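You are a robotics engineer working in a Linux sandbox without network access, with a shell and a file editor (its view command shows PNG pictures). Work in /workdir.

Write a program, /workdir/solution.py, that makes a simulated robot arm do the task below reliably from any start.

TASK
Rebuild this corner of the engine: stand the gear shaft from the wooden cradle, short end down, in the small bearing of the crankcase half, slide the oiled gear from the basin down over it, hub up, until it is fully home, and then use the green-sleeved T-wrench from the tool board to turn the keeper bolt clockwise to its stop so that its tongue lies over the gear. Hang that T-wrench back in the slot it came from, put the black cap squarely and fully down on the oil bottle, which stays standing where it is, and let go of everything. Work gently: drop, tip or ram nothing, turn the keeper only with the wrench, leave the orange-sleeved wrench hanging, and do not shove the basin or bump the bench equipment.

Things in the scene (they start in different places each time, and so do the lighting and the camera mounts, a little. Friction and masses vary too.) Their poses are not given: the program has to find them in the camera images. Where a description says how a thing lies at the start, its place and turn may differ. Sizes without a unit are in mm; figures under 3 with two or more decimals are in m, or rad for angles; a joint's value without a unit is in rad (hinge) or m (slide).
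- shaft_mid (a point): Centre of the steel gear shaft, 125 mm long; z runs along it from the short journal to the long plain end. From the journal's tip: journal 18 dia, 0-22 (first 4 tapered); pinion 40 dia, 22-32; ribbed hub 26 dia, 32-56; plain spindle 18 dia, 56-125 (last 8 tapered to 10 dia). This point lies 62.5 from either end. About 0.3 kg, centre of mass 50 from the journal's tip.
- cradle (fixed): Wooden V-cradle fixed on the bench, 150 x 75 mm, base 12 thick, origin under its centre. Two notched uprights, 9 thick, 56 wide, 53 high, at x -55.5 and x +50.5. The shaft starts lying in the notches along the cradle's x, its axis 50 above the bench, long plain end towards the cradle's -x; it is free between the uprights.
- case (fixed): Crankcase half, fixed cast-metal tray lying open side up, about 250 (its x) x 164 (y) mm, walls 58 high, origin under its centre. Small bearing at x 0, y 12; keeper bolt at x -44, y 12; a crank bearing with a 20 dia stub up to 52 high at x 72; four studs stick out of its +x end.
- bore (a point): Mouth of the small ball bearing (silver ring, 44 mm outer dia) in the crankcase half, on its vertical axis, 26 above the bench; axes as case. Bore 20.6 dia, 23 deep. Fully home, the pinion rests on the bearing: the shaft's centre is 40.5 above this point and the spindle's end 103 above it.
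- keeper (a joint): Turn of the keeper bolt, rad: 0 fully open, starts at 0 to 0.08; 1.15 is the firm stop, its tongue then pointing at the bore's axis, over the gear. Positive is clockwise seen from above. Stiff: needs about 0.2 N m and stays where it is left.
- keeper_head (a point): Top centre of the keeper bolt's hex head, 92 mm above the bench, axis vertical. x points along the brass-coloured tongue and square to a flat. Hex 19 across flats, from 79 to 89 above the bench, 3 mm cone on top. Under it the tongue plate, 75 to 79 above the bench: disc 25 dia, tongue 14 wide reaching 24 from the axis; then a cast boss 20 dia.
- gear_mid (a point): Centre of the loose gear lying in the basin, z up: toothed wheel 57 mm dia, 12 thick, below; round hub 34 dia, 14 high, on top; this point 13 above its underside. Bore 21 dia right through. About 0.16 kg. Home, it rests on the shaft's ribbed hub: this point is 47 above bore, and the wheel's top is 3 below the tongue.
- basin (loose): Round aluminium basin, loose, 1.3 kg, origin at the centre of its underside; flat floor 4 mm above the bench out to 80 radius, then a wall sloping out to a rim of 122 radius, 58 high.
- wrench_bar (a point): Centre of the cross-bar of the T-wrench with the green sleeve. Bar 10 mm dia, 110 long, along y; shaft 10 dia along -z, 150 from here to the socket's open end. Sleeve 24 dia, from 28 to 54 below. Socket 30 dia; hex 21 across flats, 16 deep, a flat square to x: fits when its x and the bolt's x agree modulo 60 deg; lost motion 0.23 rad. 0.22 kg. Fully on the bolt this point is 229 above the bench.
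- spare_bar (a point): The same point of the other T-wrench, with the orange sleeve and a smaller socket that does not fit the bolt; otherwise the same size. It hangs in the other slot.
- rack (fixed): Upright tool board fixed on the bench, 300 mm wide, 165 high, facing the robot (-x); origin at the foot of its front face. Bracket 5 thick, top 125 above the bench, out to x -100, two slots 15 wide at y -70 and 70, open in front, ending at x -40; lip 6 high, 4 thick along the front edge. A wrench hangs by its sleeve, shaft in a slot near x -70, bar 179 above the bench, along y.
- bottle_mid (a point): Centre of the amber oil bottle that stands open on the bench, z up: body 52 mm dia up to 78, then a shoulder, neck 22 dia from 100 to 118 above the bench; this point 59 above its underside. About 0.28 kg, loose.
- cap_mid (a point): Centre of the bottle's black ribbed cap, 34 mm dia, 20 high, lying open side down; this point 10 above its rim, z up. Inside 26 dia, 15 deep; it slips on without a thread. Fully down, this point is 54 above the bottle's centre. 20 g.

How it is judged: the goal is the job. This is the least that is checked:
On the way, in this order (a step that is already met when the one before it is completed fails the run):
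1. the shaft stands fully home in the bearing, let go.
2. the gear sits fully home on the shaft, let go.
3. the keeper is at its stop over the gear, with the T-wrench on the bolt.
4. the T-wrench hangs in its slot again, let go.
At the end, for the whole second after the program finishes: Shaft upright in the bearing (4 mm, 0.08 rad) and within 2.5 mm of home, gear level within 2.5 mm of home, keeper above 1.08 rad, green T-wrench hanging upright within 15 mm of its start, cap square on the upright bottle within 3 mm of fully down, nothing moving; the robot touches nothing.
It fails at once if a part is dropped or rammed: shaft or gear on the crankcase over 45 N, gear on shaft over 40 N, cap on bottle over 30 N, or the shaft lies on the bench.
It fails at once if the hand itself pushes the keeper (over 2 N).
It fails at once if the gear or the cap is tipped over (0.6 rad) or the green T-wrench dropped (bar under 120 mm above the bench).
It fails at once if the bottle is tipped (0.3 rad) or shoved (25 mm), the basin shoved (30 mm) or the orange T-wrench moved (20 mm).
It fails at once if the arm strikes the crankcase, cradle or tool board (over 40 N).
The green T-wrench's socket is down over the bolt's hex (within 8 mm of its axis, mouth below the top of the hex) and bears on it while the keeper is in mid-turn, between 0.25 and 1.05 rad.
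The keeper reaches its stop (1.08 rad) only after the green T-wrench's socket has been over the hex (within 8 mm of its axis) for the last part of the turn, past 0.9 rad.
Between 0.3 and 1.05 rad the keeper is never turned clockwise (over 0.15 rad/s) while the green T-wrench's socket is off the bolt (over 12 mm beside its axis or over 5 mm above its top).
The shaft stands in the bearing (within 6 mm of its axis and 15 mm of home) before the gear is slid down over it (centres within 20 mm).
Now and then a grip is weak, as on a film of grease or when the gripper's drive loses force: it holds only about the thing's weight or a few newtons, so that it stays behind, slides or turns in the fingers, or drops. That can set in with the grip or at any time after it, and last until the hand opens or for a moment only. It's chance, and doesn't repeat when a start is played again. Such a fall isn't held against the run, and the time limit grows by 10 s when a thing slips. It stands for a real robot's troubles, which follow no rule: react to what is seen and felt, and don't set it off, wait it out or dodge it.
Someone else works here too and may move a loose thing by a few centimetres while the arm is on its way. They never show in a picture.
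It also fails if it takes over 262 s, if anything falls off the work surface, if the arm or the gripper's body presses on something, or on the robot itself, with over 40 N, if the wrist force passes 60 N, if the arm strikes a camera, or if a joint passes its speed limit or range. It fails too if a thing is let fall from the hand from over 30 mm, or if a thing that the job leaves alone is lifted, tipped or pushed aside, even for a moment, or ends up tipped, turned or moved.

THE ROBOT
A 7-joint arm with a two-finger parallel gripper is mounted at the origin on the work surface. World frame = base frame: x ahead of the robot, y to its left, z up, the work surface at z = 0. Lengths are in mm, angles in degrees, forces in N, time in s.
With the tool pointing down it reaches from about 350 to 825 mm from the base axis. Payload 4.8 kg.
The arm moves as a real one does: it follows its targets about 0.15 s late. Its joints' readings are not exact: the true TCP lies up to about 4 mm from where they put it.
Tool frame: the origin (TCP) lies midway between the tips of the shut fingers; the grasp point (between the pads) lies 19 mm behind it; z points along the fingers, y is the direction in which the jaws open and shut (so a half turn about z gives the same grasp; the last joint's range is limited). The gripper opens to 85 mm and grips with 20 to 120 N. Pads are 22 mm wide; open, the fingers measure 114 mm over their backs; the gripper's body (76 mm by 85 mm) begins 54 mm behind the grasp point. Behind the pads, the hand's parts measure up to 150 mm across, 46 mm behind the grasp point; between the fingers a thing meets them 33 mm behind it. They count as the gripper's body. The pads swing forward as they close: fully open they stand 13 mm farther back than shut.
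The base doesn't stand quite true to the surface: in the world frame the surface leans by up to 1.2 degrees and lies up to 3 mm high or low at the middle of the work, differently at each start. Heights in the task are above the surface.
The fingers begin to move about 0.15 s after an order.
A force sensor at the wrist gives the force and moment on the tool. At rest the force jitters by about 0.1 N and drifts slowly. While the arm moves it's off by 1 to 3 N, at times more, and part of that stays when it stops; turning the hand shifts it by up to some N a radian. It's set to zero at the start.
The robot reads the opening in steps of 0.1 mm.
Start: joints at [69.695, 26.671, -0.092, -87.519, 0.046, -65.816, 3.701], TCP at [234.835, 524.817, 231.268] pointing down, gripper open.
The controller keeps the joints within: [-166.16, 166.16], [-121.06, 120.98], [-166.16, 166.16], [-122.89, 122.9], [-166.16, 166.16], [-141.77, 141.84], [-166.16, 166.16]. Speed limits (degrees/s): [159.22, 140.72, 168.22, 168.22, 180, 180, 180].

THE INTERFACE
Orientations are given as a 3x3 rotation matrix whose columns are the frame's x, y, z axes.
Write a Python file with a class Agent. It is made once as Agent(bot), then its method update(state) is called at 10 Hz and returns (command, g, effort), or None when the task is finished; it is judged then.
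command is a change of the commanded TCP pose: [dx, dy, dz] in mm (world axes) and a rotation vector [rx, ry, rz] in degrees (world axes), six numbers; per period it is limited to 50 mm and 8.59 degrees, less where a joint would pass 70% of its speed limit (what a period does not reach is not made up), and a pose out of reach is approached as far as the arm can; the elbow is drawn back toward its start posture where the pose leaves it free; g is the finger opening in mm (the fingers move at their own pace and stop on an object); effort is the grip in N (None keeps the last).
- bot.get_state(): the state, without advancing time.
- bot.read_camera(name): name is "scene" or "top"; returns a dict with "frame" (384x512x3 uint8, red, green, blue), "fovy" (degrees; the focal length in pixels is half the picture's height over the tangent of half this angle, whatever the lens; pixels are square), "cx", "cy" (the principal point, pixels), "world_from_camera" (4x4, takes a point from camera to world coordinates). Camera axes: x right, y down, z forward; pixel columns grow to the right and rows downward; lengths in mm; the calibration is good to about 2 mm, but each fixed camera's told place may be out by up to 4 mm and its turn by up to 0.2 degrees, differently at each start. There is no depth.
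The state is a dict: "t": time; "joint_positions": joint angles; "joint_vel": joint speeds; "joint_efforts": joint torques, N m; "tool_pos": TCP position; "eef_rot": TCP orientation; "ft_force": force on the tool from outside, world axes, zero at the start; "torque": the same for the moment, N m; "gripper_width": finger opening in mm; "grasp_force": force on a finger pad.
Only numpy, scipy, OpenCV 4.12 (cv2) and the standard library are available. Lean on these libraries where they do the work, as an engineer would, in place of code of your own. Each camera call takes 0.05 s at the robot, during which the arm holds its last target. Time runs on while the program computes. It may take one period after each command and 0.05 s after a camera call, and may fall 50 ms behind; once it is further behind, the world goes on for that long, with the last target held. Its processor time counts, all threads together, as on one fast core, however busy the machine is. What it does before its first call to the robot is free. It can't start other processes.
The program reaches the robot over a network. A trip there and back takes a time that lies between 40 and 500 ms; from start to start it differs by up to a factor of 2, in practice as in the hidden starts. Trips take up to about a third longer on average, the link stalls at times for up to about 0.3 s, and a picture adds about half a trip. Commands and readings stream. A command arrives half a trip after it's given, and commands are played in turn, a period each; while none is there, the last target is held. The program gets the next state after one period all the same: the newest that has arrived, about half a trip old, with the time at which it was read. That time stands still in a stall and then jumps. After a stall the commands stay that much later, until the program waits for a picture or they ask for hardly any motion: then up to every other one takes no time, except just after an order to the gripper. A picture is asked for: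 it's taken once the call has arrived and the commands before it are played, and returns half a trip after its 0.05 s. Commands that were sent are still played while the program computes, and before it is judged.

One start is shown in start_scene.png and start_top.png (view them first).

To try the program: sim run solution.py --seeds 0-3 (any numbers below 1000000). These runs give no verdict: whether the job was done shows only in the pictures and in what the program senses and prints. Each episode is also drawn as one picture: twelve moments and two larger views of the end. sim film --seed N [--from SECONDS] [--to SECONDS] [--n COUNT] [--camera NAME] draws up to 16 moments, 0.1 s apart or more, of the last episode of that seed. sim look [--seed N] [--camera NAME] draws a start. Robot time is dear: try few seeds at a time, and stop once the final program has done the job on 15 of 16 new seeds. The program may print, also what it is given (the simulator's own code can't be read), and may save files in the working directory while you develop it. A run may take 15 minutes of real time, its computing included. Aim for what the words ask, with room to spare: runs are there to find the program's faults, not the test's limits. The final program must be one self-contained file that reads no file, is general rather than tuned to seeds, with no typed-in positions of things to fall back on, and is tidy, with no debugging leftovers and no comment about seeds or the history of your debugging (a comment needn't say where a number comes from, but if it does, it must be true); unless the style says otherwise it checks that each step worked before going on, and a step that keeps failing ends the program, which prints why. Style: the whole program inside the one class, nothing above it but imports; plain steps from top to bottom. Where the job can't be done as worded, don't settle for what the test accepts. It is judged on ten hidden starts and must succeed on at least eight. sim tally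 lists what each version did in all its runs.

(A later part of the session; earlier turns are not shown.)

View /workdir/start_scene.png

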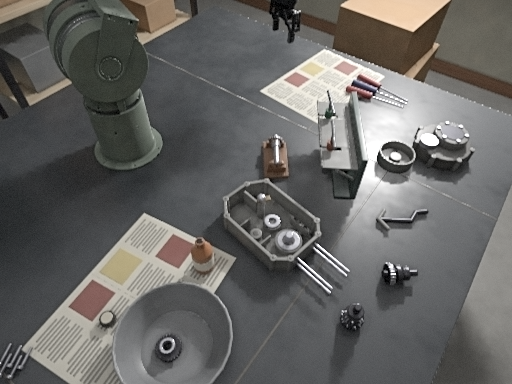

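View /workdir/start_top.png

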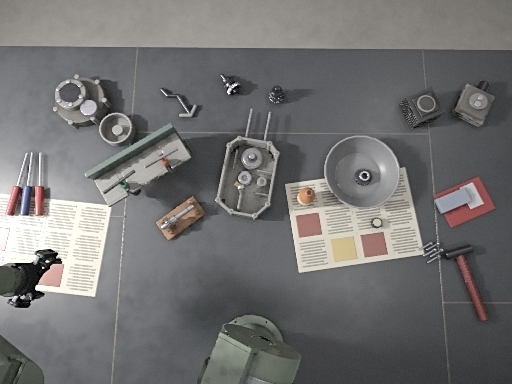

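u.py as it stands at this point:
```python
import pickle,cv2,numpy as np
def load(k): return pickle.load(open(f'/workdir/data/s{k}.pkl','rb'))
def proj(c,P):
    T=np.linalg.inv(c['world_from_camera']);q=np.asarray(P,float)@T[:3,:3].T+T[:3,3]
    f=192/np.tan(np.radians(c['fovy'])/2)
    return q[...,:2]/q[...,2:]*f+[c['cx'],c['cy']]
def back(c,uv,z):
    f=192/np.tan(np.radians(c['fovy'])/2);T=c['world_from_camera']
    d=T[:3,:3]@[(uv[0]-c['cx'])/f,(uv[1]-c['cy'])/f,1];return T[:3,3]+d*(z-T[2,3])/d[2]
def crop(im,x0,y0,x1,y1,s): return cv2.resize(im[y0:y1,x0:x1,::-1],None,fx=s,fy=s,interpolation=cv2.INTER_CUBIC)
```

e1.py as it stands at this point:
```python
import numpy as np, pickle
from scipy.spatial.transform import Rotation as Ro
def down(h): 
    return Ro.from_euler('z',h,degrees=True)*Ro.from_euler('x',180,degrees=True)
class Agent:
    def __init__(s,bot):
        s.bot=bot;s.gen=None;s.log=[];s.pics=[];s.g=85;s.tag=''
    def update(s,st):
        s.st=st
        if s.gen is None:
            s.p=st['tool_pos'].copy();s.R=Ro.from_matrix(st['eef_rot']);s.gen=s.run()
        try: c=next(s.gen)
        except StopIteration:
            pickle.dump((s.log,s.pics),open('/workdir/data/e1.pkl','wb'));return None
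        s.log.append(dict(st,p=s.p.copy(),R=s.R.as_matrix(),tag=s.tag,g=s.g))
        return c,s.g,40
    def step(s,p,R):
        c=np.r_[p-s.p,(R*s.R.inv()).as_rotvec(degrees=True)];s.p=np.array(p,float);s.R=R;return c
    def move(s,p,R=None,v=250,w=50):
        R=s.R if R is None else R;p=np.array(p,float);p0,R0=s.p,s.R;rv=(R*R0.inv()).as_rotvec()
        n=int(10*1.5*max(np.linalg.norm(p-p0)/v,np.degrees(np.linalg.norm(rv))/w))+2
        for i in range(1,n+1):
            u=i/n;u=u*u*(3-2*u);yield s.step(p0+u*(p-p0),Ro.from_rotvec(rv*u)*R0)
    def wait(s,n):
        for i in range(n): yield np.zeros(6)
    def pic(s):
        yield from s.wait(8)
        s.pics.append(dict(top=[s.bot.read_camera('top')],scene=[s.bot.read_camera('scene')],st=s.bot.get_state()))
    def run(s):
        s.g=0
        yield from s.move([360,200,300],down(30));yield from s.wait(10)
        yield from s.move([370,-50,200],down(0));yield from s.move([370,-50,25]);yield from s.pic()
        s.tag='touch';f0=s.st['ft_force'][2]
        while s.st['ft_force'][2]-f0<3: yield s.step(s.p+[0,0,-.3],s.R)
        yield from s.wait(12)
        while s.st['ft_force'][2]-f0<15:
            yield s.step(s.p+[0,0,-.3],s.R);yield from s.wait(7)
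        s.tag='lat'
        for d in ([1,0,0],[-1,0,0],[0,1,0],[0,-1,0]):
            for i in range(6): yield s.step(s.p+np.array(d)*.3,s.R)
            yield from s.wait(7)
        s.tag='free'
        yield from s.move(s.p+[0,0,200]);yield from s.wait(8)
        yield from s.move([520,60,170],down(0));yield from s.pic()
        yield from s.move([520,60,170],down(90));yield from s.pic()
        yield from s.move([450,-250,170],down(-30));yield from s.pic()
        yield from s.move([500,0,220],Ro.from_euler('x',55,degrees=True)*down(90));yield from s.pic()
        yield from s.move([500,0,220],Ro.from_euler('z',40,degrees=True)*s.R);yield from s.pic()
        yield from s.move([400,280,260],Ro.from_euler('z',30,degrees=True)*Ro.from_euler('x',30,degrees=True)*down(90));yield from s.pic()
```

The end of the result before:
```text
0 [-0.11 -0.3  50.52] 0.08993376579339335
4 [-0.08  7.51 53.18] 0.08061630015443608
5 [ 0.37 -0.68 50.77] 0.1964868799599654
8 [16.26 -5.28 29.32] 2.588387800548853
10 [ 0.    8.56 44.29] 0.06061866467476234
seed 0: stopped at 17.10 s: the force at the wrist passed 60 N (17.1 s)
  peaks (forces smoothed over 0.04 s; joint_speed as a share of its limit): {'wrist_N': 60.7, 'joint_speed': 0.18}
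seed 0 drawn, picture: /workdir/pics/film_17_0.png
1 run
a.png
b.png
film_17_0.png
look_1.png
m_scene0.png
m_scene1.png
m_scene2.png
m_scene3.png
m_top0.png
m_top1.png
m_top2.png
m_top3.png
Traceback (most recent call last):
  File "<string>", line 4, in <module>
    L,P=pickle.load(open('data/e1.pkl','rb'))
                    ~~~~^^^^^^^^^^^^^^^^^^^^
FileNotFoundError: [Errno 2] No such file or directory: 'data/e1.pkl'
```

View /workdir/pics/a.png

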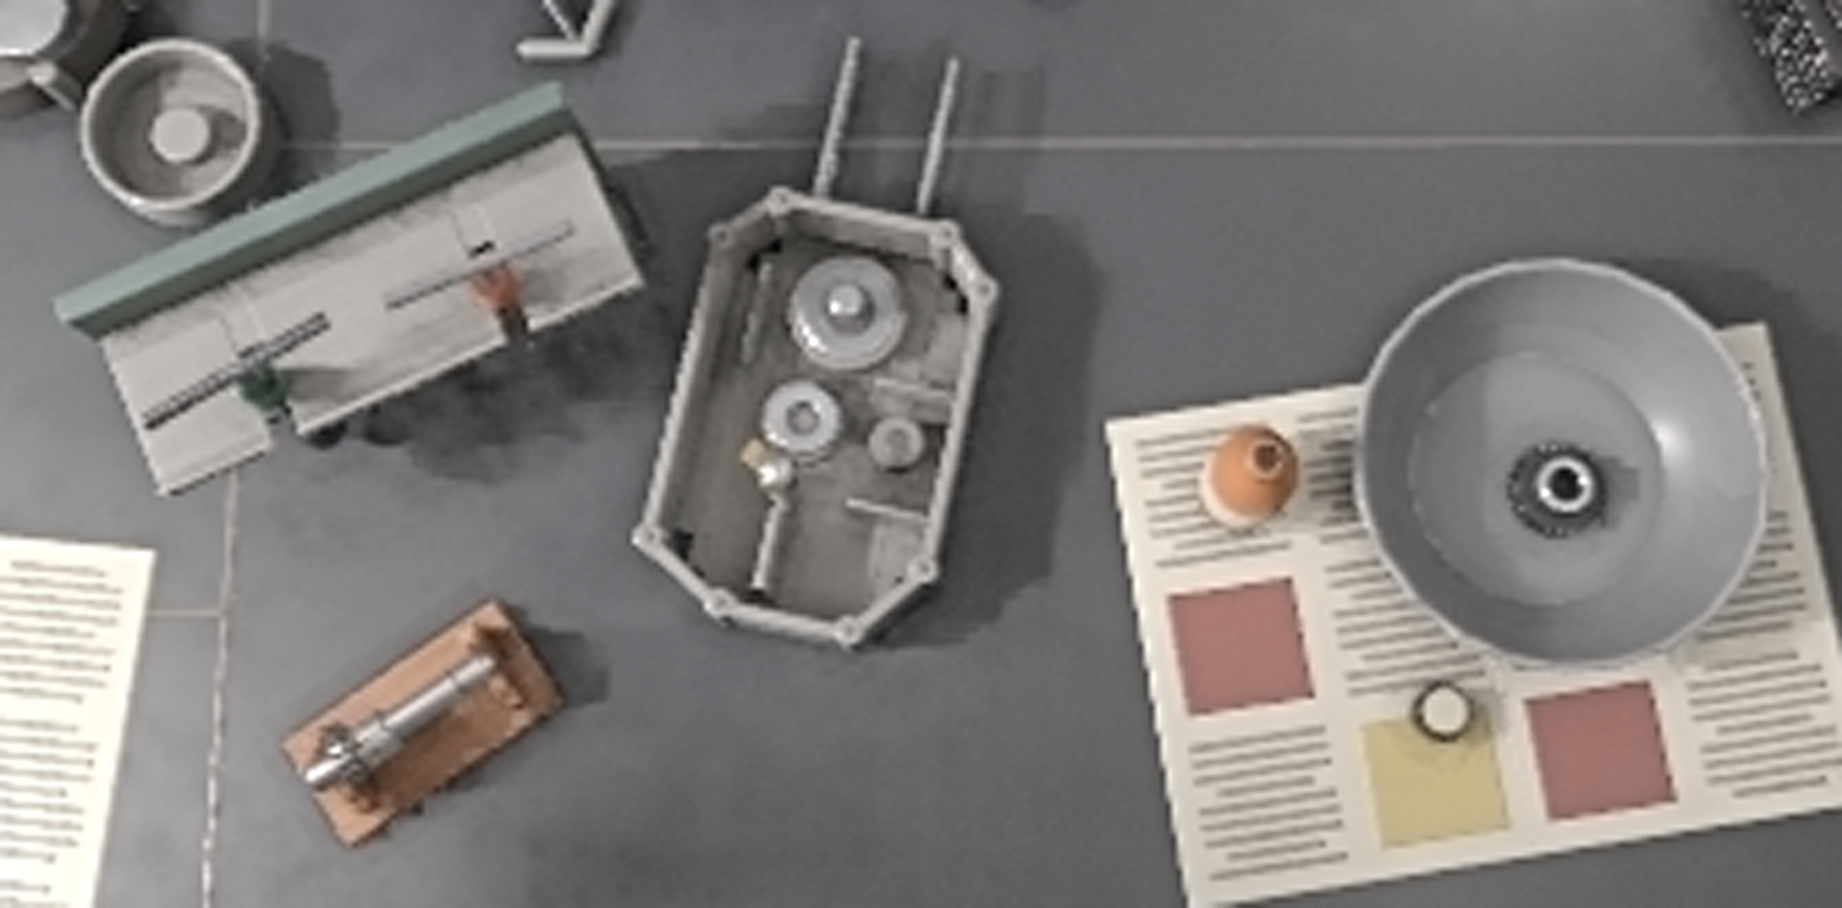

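```bash
cd /workdir; python3 - <<'E'
s=open('e1.py').read()
a=s.index("        s.tag='touch'");b=s.index("        s.tag='free'")
touch="""        yield from s.move([370,-50,200],down(0));yield from s.move([370,-50,9]);yield from s.wait(8)
        s.tag='touch';f0=s.st['ft_force'][2]
        while s.st['ft_force'][2]-f0<2: yield s.step(s.p+[0,0,-.08],s.R)
        yield from s.wait(12)
        yield s.step(s.p+[0,0,.5],s.R);yield from s.wait(10)
        while s.st['ft_force'][2]-f0<15:
            yield s.step(s.p+[0,0,-.1],s.R);yield from s.wait(7)
        s.tag='lat'
        for d in ([1,0,0],[-1,0,0],[0,1,0],[0,-1,0]):
            for i in range(8): yield s.step(s.p+np.array(d)*.1,s.R)
            yield from s.wait(7)
"""
s=s[:a]+s[b:]+"        yield from s.move([370,0,260],down(0))\n"+touch
s=s.replace("        return c,s.g,40","        pickle.dump(s.log[-1],s.f);s.f.flush()\n        return c,s.g,40").replace("s.tag=''","s.tag='';s.f=open('/workdir/data/e1.log','wb')")
s=s.replace("st=s.bot.get_state()))","st=s.bot.get_state()));pickle.dump(s.pics,open('/workdir/data/e1.pics','wb'))")
open('e1.py','w').write(s)
E
cat >> u.py <<'E'
def rd(fn):
    L=[];f=open(fn,'rb')
    while 1:
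        try:L.append(pickle.load(f))
        except Exception:return L
np.set_printoptions(precision=2,suppress=True,linewidth=200)
E
sim run e1.py --seeds 0
python3 -c "
from u import *
L=rd('data/e1.log');P=rd('data/e1.pics')[0]
for i,l in enumerate(L):
  if (l['tag'] in('touch','lat') and i%2==0 and l['p'][2]<5) or i%6==0: print(i,l['tag'],round(l['t'],2),l['p'],l['tool_pos']-l['p'],l['ft_force'],(l['torque']*1000).round(),l['gripper_width'],round(l['grasp_force'],1))
ims=[np.hstack([p[n][0]['frame'][...,::-1] for n in ('top','scene')]) for p in P]
ims.append(ims[0]*0)
cv2.imwrite('pics/a.png',np.hstack([np.vstack(ims[:4]),np.vstack(ims[4:])]))
"
```

View /workdir/pics/a.png

```text
seed 0: stopped at 60.81 s: the force at the wrist passed 60 N (60.81 s)
  peaks (forces smoothed over 0.04 s; joint_speed as a share of its limit): {'wrist_N': 60.71, 'joint_speed': 0.32}
seed 0 drawn, picture: /workdir/pics/film_18_0.png
1 run
0  0.0 [235.3  522.64 230.98] [-0.69  1.79 -0.38] [0. 0. 0.] [-2. -2. -4.] 85.35 0.0
6  0.5 [262.38 452.56 245.97] [-24.44  62.51 -14.  ] [-0.22  0.04  0.05] [-2. 11.  5.] 52.79999999999999 0.0
12  1.1 [309.5  330.65 272.05] [-37.34  98.54 -19.75] [ 0.43  0.06 -0.3 ] [ 11. -11.  -1.] 0.0 0.0
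18  1.7 [349.94 226.02 294.43] [-29.74  80.1  -16.  ] [ 1.09 -0.33 -0.18] [-17. -37. -13.] 0.0 0.0
24  2.3 [360. 200. 300.] [-5.1  14.18 -2.53] [ 1.47 -0.34  0.36] [-52. -57. -14.] 0.0 0.0
30  2.91 [360. 200. 300.] [-0.38  0.88  0.34] [ 1.58 -0.91 -0.06] [-22. -53. -13.] 0.0 0.0
36  3.5 [361.26 168.45 287.38] [-1.1  31.92 13.27] [ 1.66 -0.55 -0.12] [-19. -51. -11.] 0.0 0.0
42  4.08 [365.83  54.25 241.7 ] [-3.41 97.59 40.31] [ 2.19 -1.21  0.77] [-26. -62.  -9.] 0.0 0.0
48  4.68 [369.66 -41.43 203.43] [-2.34 73.7  32.78] [ 1.65 -3.07  0.43] [-64. -65. -30.] 0.0 0.0
54  5.3 [370.   -50.   154.63] [-1.05  1.97 46.8 ] [ 2.43 -2.41 -0.33] [-96. -77. -25.] 0.0 0.0
60  5.9 [370.   -50.    37.96] [ 1.46 -0.01 93.56] [ 2.29 -3.16  0.97] [-72. -67. -30.] 0.0 0.0
66  6.5 [370. -50.  25.] [-2.69 -0.88  2.75] [ 1.61 -2.17 -0.78] [-85. -69. -33.] 0.0 0.0
72 free 7.82 [370.   -50.    36.08] [  0.49   0.28 -10.07] [ 2.2  -1.95 -0.01] [-80. -77. -28.] 0.0 0.0
78 free 8.42 [370.   -50.   146.28] [ -6.3   -0.09 -95.32] [ 1.81 -2.33 -0.09] [-96. -61. -29.] 0.0 0.0
84 free 9.03 [370. -50. 225.] [ -2.7    1.64 -53.35] [ 2.21 -2.31  0.92] [-86. -74. -25.] 0.0 0.0
90 free 9.62 [370. -50. 225.] [-0.62  0.27  0.64] [ 2.45 -2.19  0.06] [-89. -78. -29.] 0.0 0.0
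96 free 10.22 [403.86 -25.17 212.58] [-31.23 -24.45  14.59] [ 1.93 -1.94  0.17] [-83. -73. -25.] 0.0 0.0
102 free 10.82 [499.72  45.13 177.44] [-75.56 -55.05  26.58] [ 1.95 -3.23 -0.3 ] [-68. -70. -22.] 0.0 0.0
108 free 11.43 [520.  60. 170.] [-7.95 -3.58  0.23] [ 2.61 -2.42 -1.21] [-42. -92. -23.] 0.0 0.0
114 free 12.03 [520.  60. 170.] [4.11 1.28 3.26] [ 2.36 -2.23  0.03] [-73. -79. -26.] 0.0 0.0
120 free 13.34 [520.  60. 170.] [0.05 0.69 0.15] [ 2.27 -1.95  0.09] [-62. -65. -27.] 0.0 0.0
126 free 13.96 [520.  60. 170.] [0.34 0.4  1.  ] [ 0.98 -1.29  0.65] [-39. -55. -20.] 0.0 0.0
132 free 14.55 [520.  60. 170.] [0.39 0.39 1.13] [ 1.12 -0.21 -0.1 ] [-20. -25.   4.] 0.0 0.0
138 free 15.13 [520.  60. 170.] [0.39 0.31 1.18] [-1.05  0.37 -0.04] [-8. 15. -2.] 0.0 0.0
144 free 15.76 [520.  60. 170.] [0.35 0.28 1.18] [-0.68  0.13  0.07] [-10.  32.   7.] 0.0 0.0
150 free 16.35 [519.86  59.37 170.  ] [-0.63  0.5   0.46] [-1.19 -0.09  0.19] [-0. 46.  2.] 0.0 0.0
156 free 17.7 [513.75  32.32 170.  ] [ 5.85 24.09  0.71] [-1.5   0.32  0.13] [ 7. 25.  2.] 0.0 0.0
162 free 18.27 [501.03 -24.02 170.  ] [13.09 51.1   2.66] [-0.48  0.25  0.13] [14. 18. -4.] 0.0 0.0
168 free 18.9 [485. -95. 170.] [16.25 59.45  3.06] [0.89 0.3  0.02] [ -9. -27.  -0.] 0.0 0.0
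174 free 19.5 [ 468.97 -165.98  170.  ] [10.37 58.46 -0.64] [ 1.76 -0.72  0.08] [-36. -54. -17.] 0.0 0.0
180 free 20.1 [ 456.25 -222.32  170.  ] [ 9.92 45.18 -0.58] [ 2.71 -3.06 -0.22] [-89. -70. -28.] 0.0 0.0
186 free 20.69 [ 450.14 -249.37  170.  ] [ 4.74 21.42 -0.72] [ 2.96 -2.96 -0.35] [-104.  -73.  -36.] 0.0 0.0
192 free 21.3 [ 450. -250.  170.] [ 0.76  0.74 -1.35] [ 2.1  -3.05 -0.16] [-122.  -69.  -36.] 0.0 0.0
198 free 22.62 [ 450.8  -245.99  170.8 ] [-0.55 -3.77  0.09] [ 2.33 -3.49  0.08] [-135.  -72.  -32.] 0.0 0.0
204 free 23.24 [ 456.45 -217.73  176.45] [ -5.26 -25.03  -3.36] [ 1.9  -3.55  0.35] [-137.  -47.  -47.] 0.0 0.0
210 free 23.81 [ 465.82 -170.9   185.82] [ -8.36 -40.23  -6.02] [ 3.02 -2.46  0.23] [-173.   26.  -54.] 0.0 0.0
216 free 24.44 [ 476.87 -115.63  196.87] [ -8.74 -51.95  -8.  ] [ 1.69 -2.03  1.07] [-235.   98.  -62.] 0.0 0.0
222 free 25.04 [487.59 -62.05 207.59] [-15.05 -54.61  -9.9 ] [ 1.16 -1.2   0.73] [-313.  178.  -20.] 0.0 0.0
228 free 25.64 [495.94 -20.29 215.94] [-12.92 -42.35  -8.89] [-0.16 -0.65  1.85] [-426.  136.   -0.] 0.0 0.0
234 free 26.24 [499.91  -0.46 219.91] [ -6.11 -20.1   -2.98] [-1.15 -0.82  2.62] [-495.   91.   32.] 0.0 0.0
240 free 26.84 [500.   0. 220.] [ 0.08 -0.2   0.27] [-1.75 -1.12  2.47] [-540.   42.   37.] 0.0 0.0
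246 free 28.35 [500.   0. 220.] [0.24 0.42 0.68] [-1.35 -0.98  2.4 ] [-517.   50.   41.] 0.0 0.0
252 free 28.95 [500.   0. 220.] [-1.67  0.49  0.7 ] [-1.78 -0.53  2.46] [-528.   30.   91.] 0.0 0.0
258 free 29.52 [500.   0. 220.] [0.09 0.82 0.4 ] [-2.32 -0.39  1.89] [-492. -142.   67.] 0.0 0.0
264 free 30.15 [500.   0. 220.] [0.88 2.07 0.56] [-2.38 -1.83  2.85] [-425. -258.   67.] 0.0 0.0
270 free 31.68 [484.38  43.75 226.25] [ 15.69 -42.86  -5.7 ] [-2.05 -1.8   2.53] [-443. -247.   80.] 0.0 0.0
276 free 32.28 [442.52 160.93 242.99] [  42.19 -109.83  -13.18] [-1.2  -2.47  1.92] [-445. -253.   67.] 0.0 0.0
282 free 32.87 [406.07 262.99 257.57] [ 37.24 -99.44 -12.7 ] [-1.73 -1.95  1.41] [-372. -148.   50.] 0.0 0.0
288 free 33.48 [400. 280. 260.] [  5.42 -13.09   0.36] [-2.15  0.21  1.78] [-288.  -81.   37.] 0.0 0.0
294 free 34.08 [399.94 279.43 260.  ] [-1.97 -0.68 -0.58] [-2.31 -0.94  1.74] [-313.  -61.   40.] 0.0 0.0
300 free 35.51 [397.32 255.   260.  ] [ 3.11 22.15  0.46] [-2.4  -0.87  1.87] [-314.  -78.   39.] 0.0 0.0
306 free 36.11 [391.87 204.11 260.  ] [ 5.25 42.04  2.06] [-2.05 -0.39  1.63] [-285.  -56.   26.] 0.0 0.0
312 free 36.7 [385. 140. 260.] [ 5.99 55.12  2.63] [-0.91  0.12  1.18] [-257.  -16.   15.] 0.0 0.0
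318 free 37.3 [378.13  75.89 260.  ] [ 5.53 54.17  2.42] [ 0.82 -0.43  0.45] [-186.   15.  -11.] 0.0 0.0
324 free 37.91 [372.68  25.   260.  ] [ 4.44 41.96  1.97] [ 1.58 -1.43  1.16] [-118.  -22.  -22.] 0.0 0.0
330 free 38.5 [370.06   0.57 260.  ] [ 2.41 20.73  2.66] [ 1.98 -1.82  0.5 ] [-84. -51. -29.] 0.0 0.0
336 free 39.11 [370.   -46.3  204.44] [-0.51 47.29 54.67] [ 1.82 -1.13  0.01] [-22. -52. -19.] 0.0 0.0
342 free 39.69 [370.   -50.   136.97] [ 0.81 -0.48 63.05] [ 2.63 -2.28 -0.11] [-88. -66. -20.] 0.0 0.0
348 free 40.31 [370.   -50.    21.17] [ 2.88  0.4  91.27] [ 2.41 -1.2  -0.31] [-84. -66. -22.] 0.0 0.0
354 free 40.9 [370. -50.   9.] [-1.59 -1.37  3.57] [ 2.31 -2.04 -0.28] [-69. -68. -29.] 0.0 0.0
360 touch 41.51 [370.   -50.     8.84] [0.39 0.52 0.85] [ 2.3  -1.91  0.07] [-78. -80. -34.] 0.0 0.0
366 touch 42.1 [370.   -50.     8.36] [0.53 0.17 1.3 ] [ 2.27 -2.06  0.01] [-78. -67. -25.] 0.0 0.0
372 touch 42.72 [370.   -50.     7.88] [-0.05  0.62  1.44] [ 2.4  -1.98  0.14] [-69. -86. -21.] 0.0 0.0
378 touch 43.31 [370.  -50.    7.4] [-0.06  0.6   1.5 ] [ 2.39 -2.32  0.27] [-73. -69. -33.] 0.0 0.0
384 touch 43.88 [370.   -50.     6.92] [-0.54  0.44  0.95] [ 2.33 -2.12  0.19] [-70. -69. -25.] 0.0 0.0
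390 touch 44.51 [370.   -50.     6.44] [-0.64  0.42  0.76] [ 2.25 -1.97  0.02] [-65. -71. -23.] 0.0 0.0
396 touch 45.09 [370.   -50.     5.96] [-0.5   0.12  1.09] [ 2.17 -2.22  0.1 ] [-75. -74. -36.] 0.0 0.0
402 touch 45.7 [370.   -50.     5.48] [0.83 0.4  1.18] [ 2.11 -2.11  0.22] [-64. -74. -18.] 0.0 0.0
408 touch 46.3 [370. -50.   5.] [0.61 0.33 1.03] [ 2.19 -2.02  0.02] [-74. -65. -32.] 0.0 0.0
410 touch 46.51 [370.   -50.     4.84] [0.75 0.49 1.1 ] [ 2.18 -1.88  0.  ] [-77. -72. -21.] 0.0 0.0
412 touch 46.7 [370.   -50.     4.68] [0.89 0.42 1.21] [ 2.19 -1.93  0.25] [-85. -76. -30.] 0.0 0.0
414 touch 46.91 [370.   -50.     4.52] [0.94 0.42 1.27] [ 2.16 -1.87  0.17] [-76. -60. -26.] 0.0 0.0
416 touch 47.1 [370.   -50.     4.36] [0.65 0.35 0.99] [ 2.19 -1.9   0.28] [-74. -77. -25.] 0.0 0.0
418 touch 47.31 [370.  -50.    4.2] [0.76 0.32 1.09] [ 2.3  -1.89  0.08] [-69. -72. -23.] 0.0 0.0
420 touch 47.51 [370.   -50.     4.04] [0.87 0.37 1.23] [ 2.17 -2.07  0.23] [-73. -75. -25.] 0.0 0.0
422 touch 47.71 [370.   -50.     3.88] [0.96 0.37 1.37] [ 2.02 -2.04  0.24] [-83. -75. -27.] 0.0 0.0
424 touch 47.91 [370.   -50.     3.72] [0.78 0.47 1.05] [ 2.45 -1.9   0.06] [-83. -69. -24.] 0.0 0.0
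426 touch 48.09 [370.   -50.     3.56] [0.66 0.34 0.96] [ 2.45 -1.95  0.01] [-72. -71. -26.] 0.0 0.0
428 touch 48.28 [370.  -50.    3.4] [0.81 0.33 1.13] [ 2.12 -1.99  0.04] [-76. -68. -22.] 0.0 0.0
430 touch 48.49 [370.   -50.     3.24] [0.94 0.35 1.26] [ 2.27 -1.93  0.17] [-71. -83. -23.] 0.0 0.0
432 touch 48.71 [370.   -50.     3.08] [1.01 0.32 1.35] [ 2.27 -2.16  0.31] [-61. -74. -27.] 0.0 0.0
434 touch 48.91 [370. -50.   3.] [0.71 0.26 0.97] [ 2.77 -1.14  4.24] [ 129. -177.  -34.] 0.0 2.0
436 touch 49.11 [370. -50.   3.] [0.72 0.27 0.96] [ 1.6  -1.58  9.51] [ 72.  59. -25.] 0.0 4.6
438 touch 49.29 [370. -50.   3.] [0.72 0.25 0.95] [ 0.57 -1.96 10.43] [-52. 250. -28.] 0.0 5.1
440 touch 49.51 [370. -50.   3.] [0.74 0.27 0.94] [ 0.49 -2.1  10.67] [-74. 275. -19.] 0.0 5.2
442 touch 49.68 [370. -50.   3.] [0.72 0.27 0.94] [ 0.34 -1.96 10.72] [-60. 284. -33.] 0.0 5.2
444 touch 49.9 [370. -50.   3.] [0.72 0.27 0.93] [ 0.39 -2.09 10.69] [-71. 287. -25.] 0.0 5.2
446 touch 50.08 [370.  -50.    3.5] [0.71 0.27 0.44] [ 0.35 -2.12 10.72] [-63. 275. -17.] 0.0 5.2
448 touch 50.31 [370.  -50.    3.5] [0.72 0.28 0.43] [ 0.4 -2.1 10.6] [-56. 276. -32.] 0.0 5.2
450 touch 50.51 [370.  -50.    3.5] [0.71 0.25 0.44] [ 0.44 -2.01 10.71] [-63. 267. -19.] 0.0 5.2
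452 touch 50.68 [370.  -50.    3.5] [0.71 0.27 0.45] [ 0.52 -1.94 10.75] [-66. 288. -24.] 0.0 5.2
454 touch 50.91 [370.  -50.    3.5] [0.71 0.29 0.43] [ 0.47 -2.11 10.73] [-69. 279. -17.] 0.0 5.2
456 touch 51.11 [370.  -50.    3.5] [0.72 0.26 0.45] [ 0.45 -2.13 10.56] [-65. 277. -23.] 0.0 5.2
458 touch 51.31 [370.  -50.    3.4] [0.72 0.25 0.55] [ 0.39 -2.13 10.65] [-65. 279. -28.] 0.0 5.2
460 touch 51.48 [370.  -50.    3.4] [0.69 0.27 0.53] [ 0.38 -1.99 10.5 ] [-66. 277. -31.] 0.0 5.2
462 touch 51.7 [370.  -50.    3.4] [0.74 0.27 0.55] [ 0.38 -2.08 10.72] [-55. 279. -29.] 0.0 5.2
464 touch 51.91 [370.  -50.    3.4] [0.71 0.26 0.54] [ 0.34 -2.01 10.71] [-57. 270. -29.] 0.0 5.2
466 touch 52.11 [370.  -50.    3.3] [0.72 0.28 0.63] [ 0.41 -1.94 10.69] [-65. 281. -30.] 0.0 5.2
468 touch 52.31 [370.  -50.    3.3] [0.73 0.26 0.65] [ 0.4  -2.16 10.52] [-65. 276. -30.] 0.0 5.2
470 touch 52.49 [370.  -50.    3.3] [0.71 0.26 0.63] [ 0.56 -1.97 10.57] [-67. 271. -27.] 0.0 5.2
472 touch 52.69 [370.  -50.    3.3] [0.7  0.26 0.63] [ 0.52 -2.06 10.49] [-65. 286. -29.] 0.0 5.2
474 touch 52.91 [370.  -50.    3.2] [0.72 0.27 0.72] [ 0.42 -2.16 10.55] [-74. 290. -29.] 0.0 5.2
476 touch 53.11 [370.  -50.    3.2] [0.74 0.24 0.76] [ 0.36 -2.04 10.68] [-58. 273. -34.] 0.0 5.2
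478 touch 53.31 [370.  -50.    3.2] [0.67 0.24 0.74] [ 0.43 -2.09 10.66] [-68. 268. -25.] 0.0 5.2
480 touch 53.51 [370.  -50.    3.2] [0.74 0.26 0.75] [ 0.52 -2.09 10.59] [-63. 269. -26.] 0.0 5.2
482 touch 53.71 [370.  -50.    3.1] [0.68 0.28 0.83] [ 0.32 -2.08 10.59] [-62. 266. -15.] 0.0 5.2
484 touch 53.9 [370.  -50.    3.1] [0.69 0.28 0.84] [ 0.44 -2.18 10.72] [-63. 281. -25.] 0.0 5.2
486 touch 54.11 [370.  -50.    3.1] [0.73 0.28 0.85] [ 0.47 -2.06 10.57] [-67. 277. -27.] 0.0 5.2
488 touch 54.31 [370.  -50.    3.1] [0.75 0.26 0.85] [ 0.43 -2.12 10.73] [-66. 271. -31.] 0.0 5.2
490 touch 54.51 [370. -50.   3.] [0.71 0.29 0.94] [ 0.56 -2.17 10.69] [-62. 276. -26.] 0.0 5.2
492 touch 54.7 [370. -50.   3.] [0.71 0.26 0.94] [ 0.49 -2.18 10.59] [-63. 283. -39.] 0.0 5.2
494 touch 54.91 [370. -50.   3.] [0.76 0.26 0.95] [ 0.5  -2.   10.46] [-64. 276. -23.] 0.0 5.2
496 touch 55.11 [370. -50.   3.] [0.73 0.27 0.94] [ 0.43 -2.15 10.69] [-63. 273. -34.] 0.0 5.2
498 touch 55.31 [370.  -50.    2.9] [0.72 0.24 1.06] [ 0.5  -2.05 10.53] [-73. 288. -32.] 0.0 5.2
500 touch 55.51 [370.  -50.    2.9] [0.7  0.28 1.04] [ 0.35 -2.12 10.57] [-67. 285. -34.] 0.0 5.2
502 touch 55.71 [370.  -50.    2.9] [0.74 0.26 1.05] [ 0.37 -2.17 10.56] [-67. 284. -32.] 0.0 5.2
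504 touch 55.9 [370.  -50.    2.9] [0.72 0.25 1.04] [ 0.45 -2.   10.56] [-75. 273. -27.] 0.0 5.2
506 touch 56.09 [370.  -50.    2.8] [0.75 0.27 1.15] [ 0.33 -2.18 10.6 ] [-69. 272. -33.] 0.0 5.2
508 touch 56.31 [370.  -50.    2.8] [0.7  0.26 1.13] [ 0.61 -2.27 10.63] [-64. 271. -28.] 0.0 5.2
510 touch 56.5 [370.  -50.    2.8] [0.7  0.28 1.13] [ 0.41 -2.18 10.44] [-65. 285. -38.] 0.0 5.2
512 touch 56.69 [370.  -50.    2.8] [0.71 0.27 1.13] [ 0.4  -2.28 10.54] [-72. 278. -24.] 0.0 5.2
514 touch 56.91 [370.  -50.    2.7] [0.71 0.29 1.23] [ 0.61 -2.16 10.69] [-80. 276. -35.] 0.0 5.2
516 touch 57.11 [370.  -50.    2.7] [0.73 0.28 1.24] [ 0.49 -2.19 10.48] [-76. 276. -42.] 0.0 5.2
518 touch 57.31 [370.  -50.    2.7] [0.72 0.26 1.25] [ 0.48 -2.41 10.62] [-63. 277. -36.] 0.0 5.2
520 touch 57.48 [370.  -50.    2.7] [0.7  0.28 1.24] [ 0.37 -2.16 10.6 ] [-69. 272. -35.] 0.0 5.2
522 touch 57.7 [370.  -50.    2.6] [0.72 0.27 1.35] [ 0.31 -2.   10.68] [-73. 279. -36.] 0.0 5.2
524 touch 57.89 [370.  -50.    2.6] [0.72 0.26 1.34] [ 0.4  -1.99 10.74] [-72. 270. -44.] 0.0 5.2
526 touch 58.11 [370.  -50.    2.6] [0.73 0.3  1.25] [-2.99 -3.41 39.67] [-316.  962.  -28.] 0.0 19.8
528 touch 58.31 [370.  -50.    2.6] [0.75 0.29 1.24] [-3.02 -3.38 39.6 ] [-308.  960.  -33.] 0.0 19.7
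530 lat 58.51 [370.2 -50.    2.6] [0.51 0.31 1.25] [-2.96 -3.45 39.73] [-318.  964.  -28.] 0.0 19.7
532 lat 58.71 [370.4 -50.    2.6] [0.33 0.28 1.23] [-3.02 -3.35 39.61] [-309.  962.  -36.] 0.0 19.7
534 lat 58.9 [370.6 -50.    2.6] [0.16 0.29 1.24] [-3.04 -3.27 39.73] [-303.  967.  -34.] 0.0 19.7
536 lat 59.08 [370.8 -50.    2.6] [-0.06  0.3   1.25] [-3.11 -3.51 39.74] [-320.  955.  -30.] 0.0 19.7
538 lat 59.3 [370.8 -50.    2.6] [-0.05  0.33  1.25] [-2.99 -3.29 39.59] [-308.  963.  -27.] 0.0 19.7
540 lat 59.51 [370.8 -50.    2.6] [-0.04  0.32  1.24] [-3.04 -3.33 39.71] [-303.  966.  -31.] 0.0 19.7
542 lat 59.71 [370.8 -50.    2.6] [-0.06  0.31  1.23] [-3.14 -3.36 39.75] [-308.  960.  -23.] 0.0 19.7
544 lat 59.91 [370.7 -50.    2.6] [0.04 0.31 1.25] [-2.94 -3.38 39.76] [-316.  959.  -25.] 0.0 19.7
546 lat 60.1 [370.5 -50.    2.6] [0.21 0.3  1.23] [-3.07 -3.47 39.8 ] [-302.  960.  -37.] 0.0 19.7
548 lat 60.31 [370.3 -50.    2.6] [0.47 0.31 1.25] [-2.99 -3.48 39.62] [-311.  957.  -23.] 0.0 19.7
550 lat 60.51 [370.1 -50.    2.6] [0.67 0.32 1.26] [-2.99 -3.34 39.83] [-303.  960.  -45.] 0.0 19.7
```

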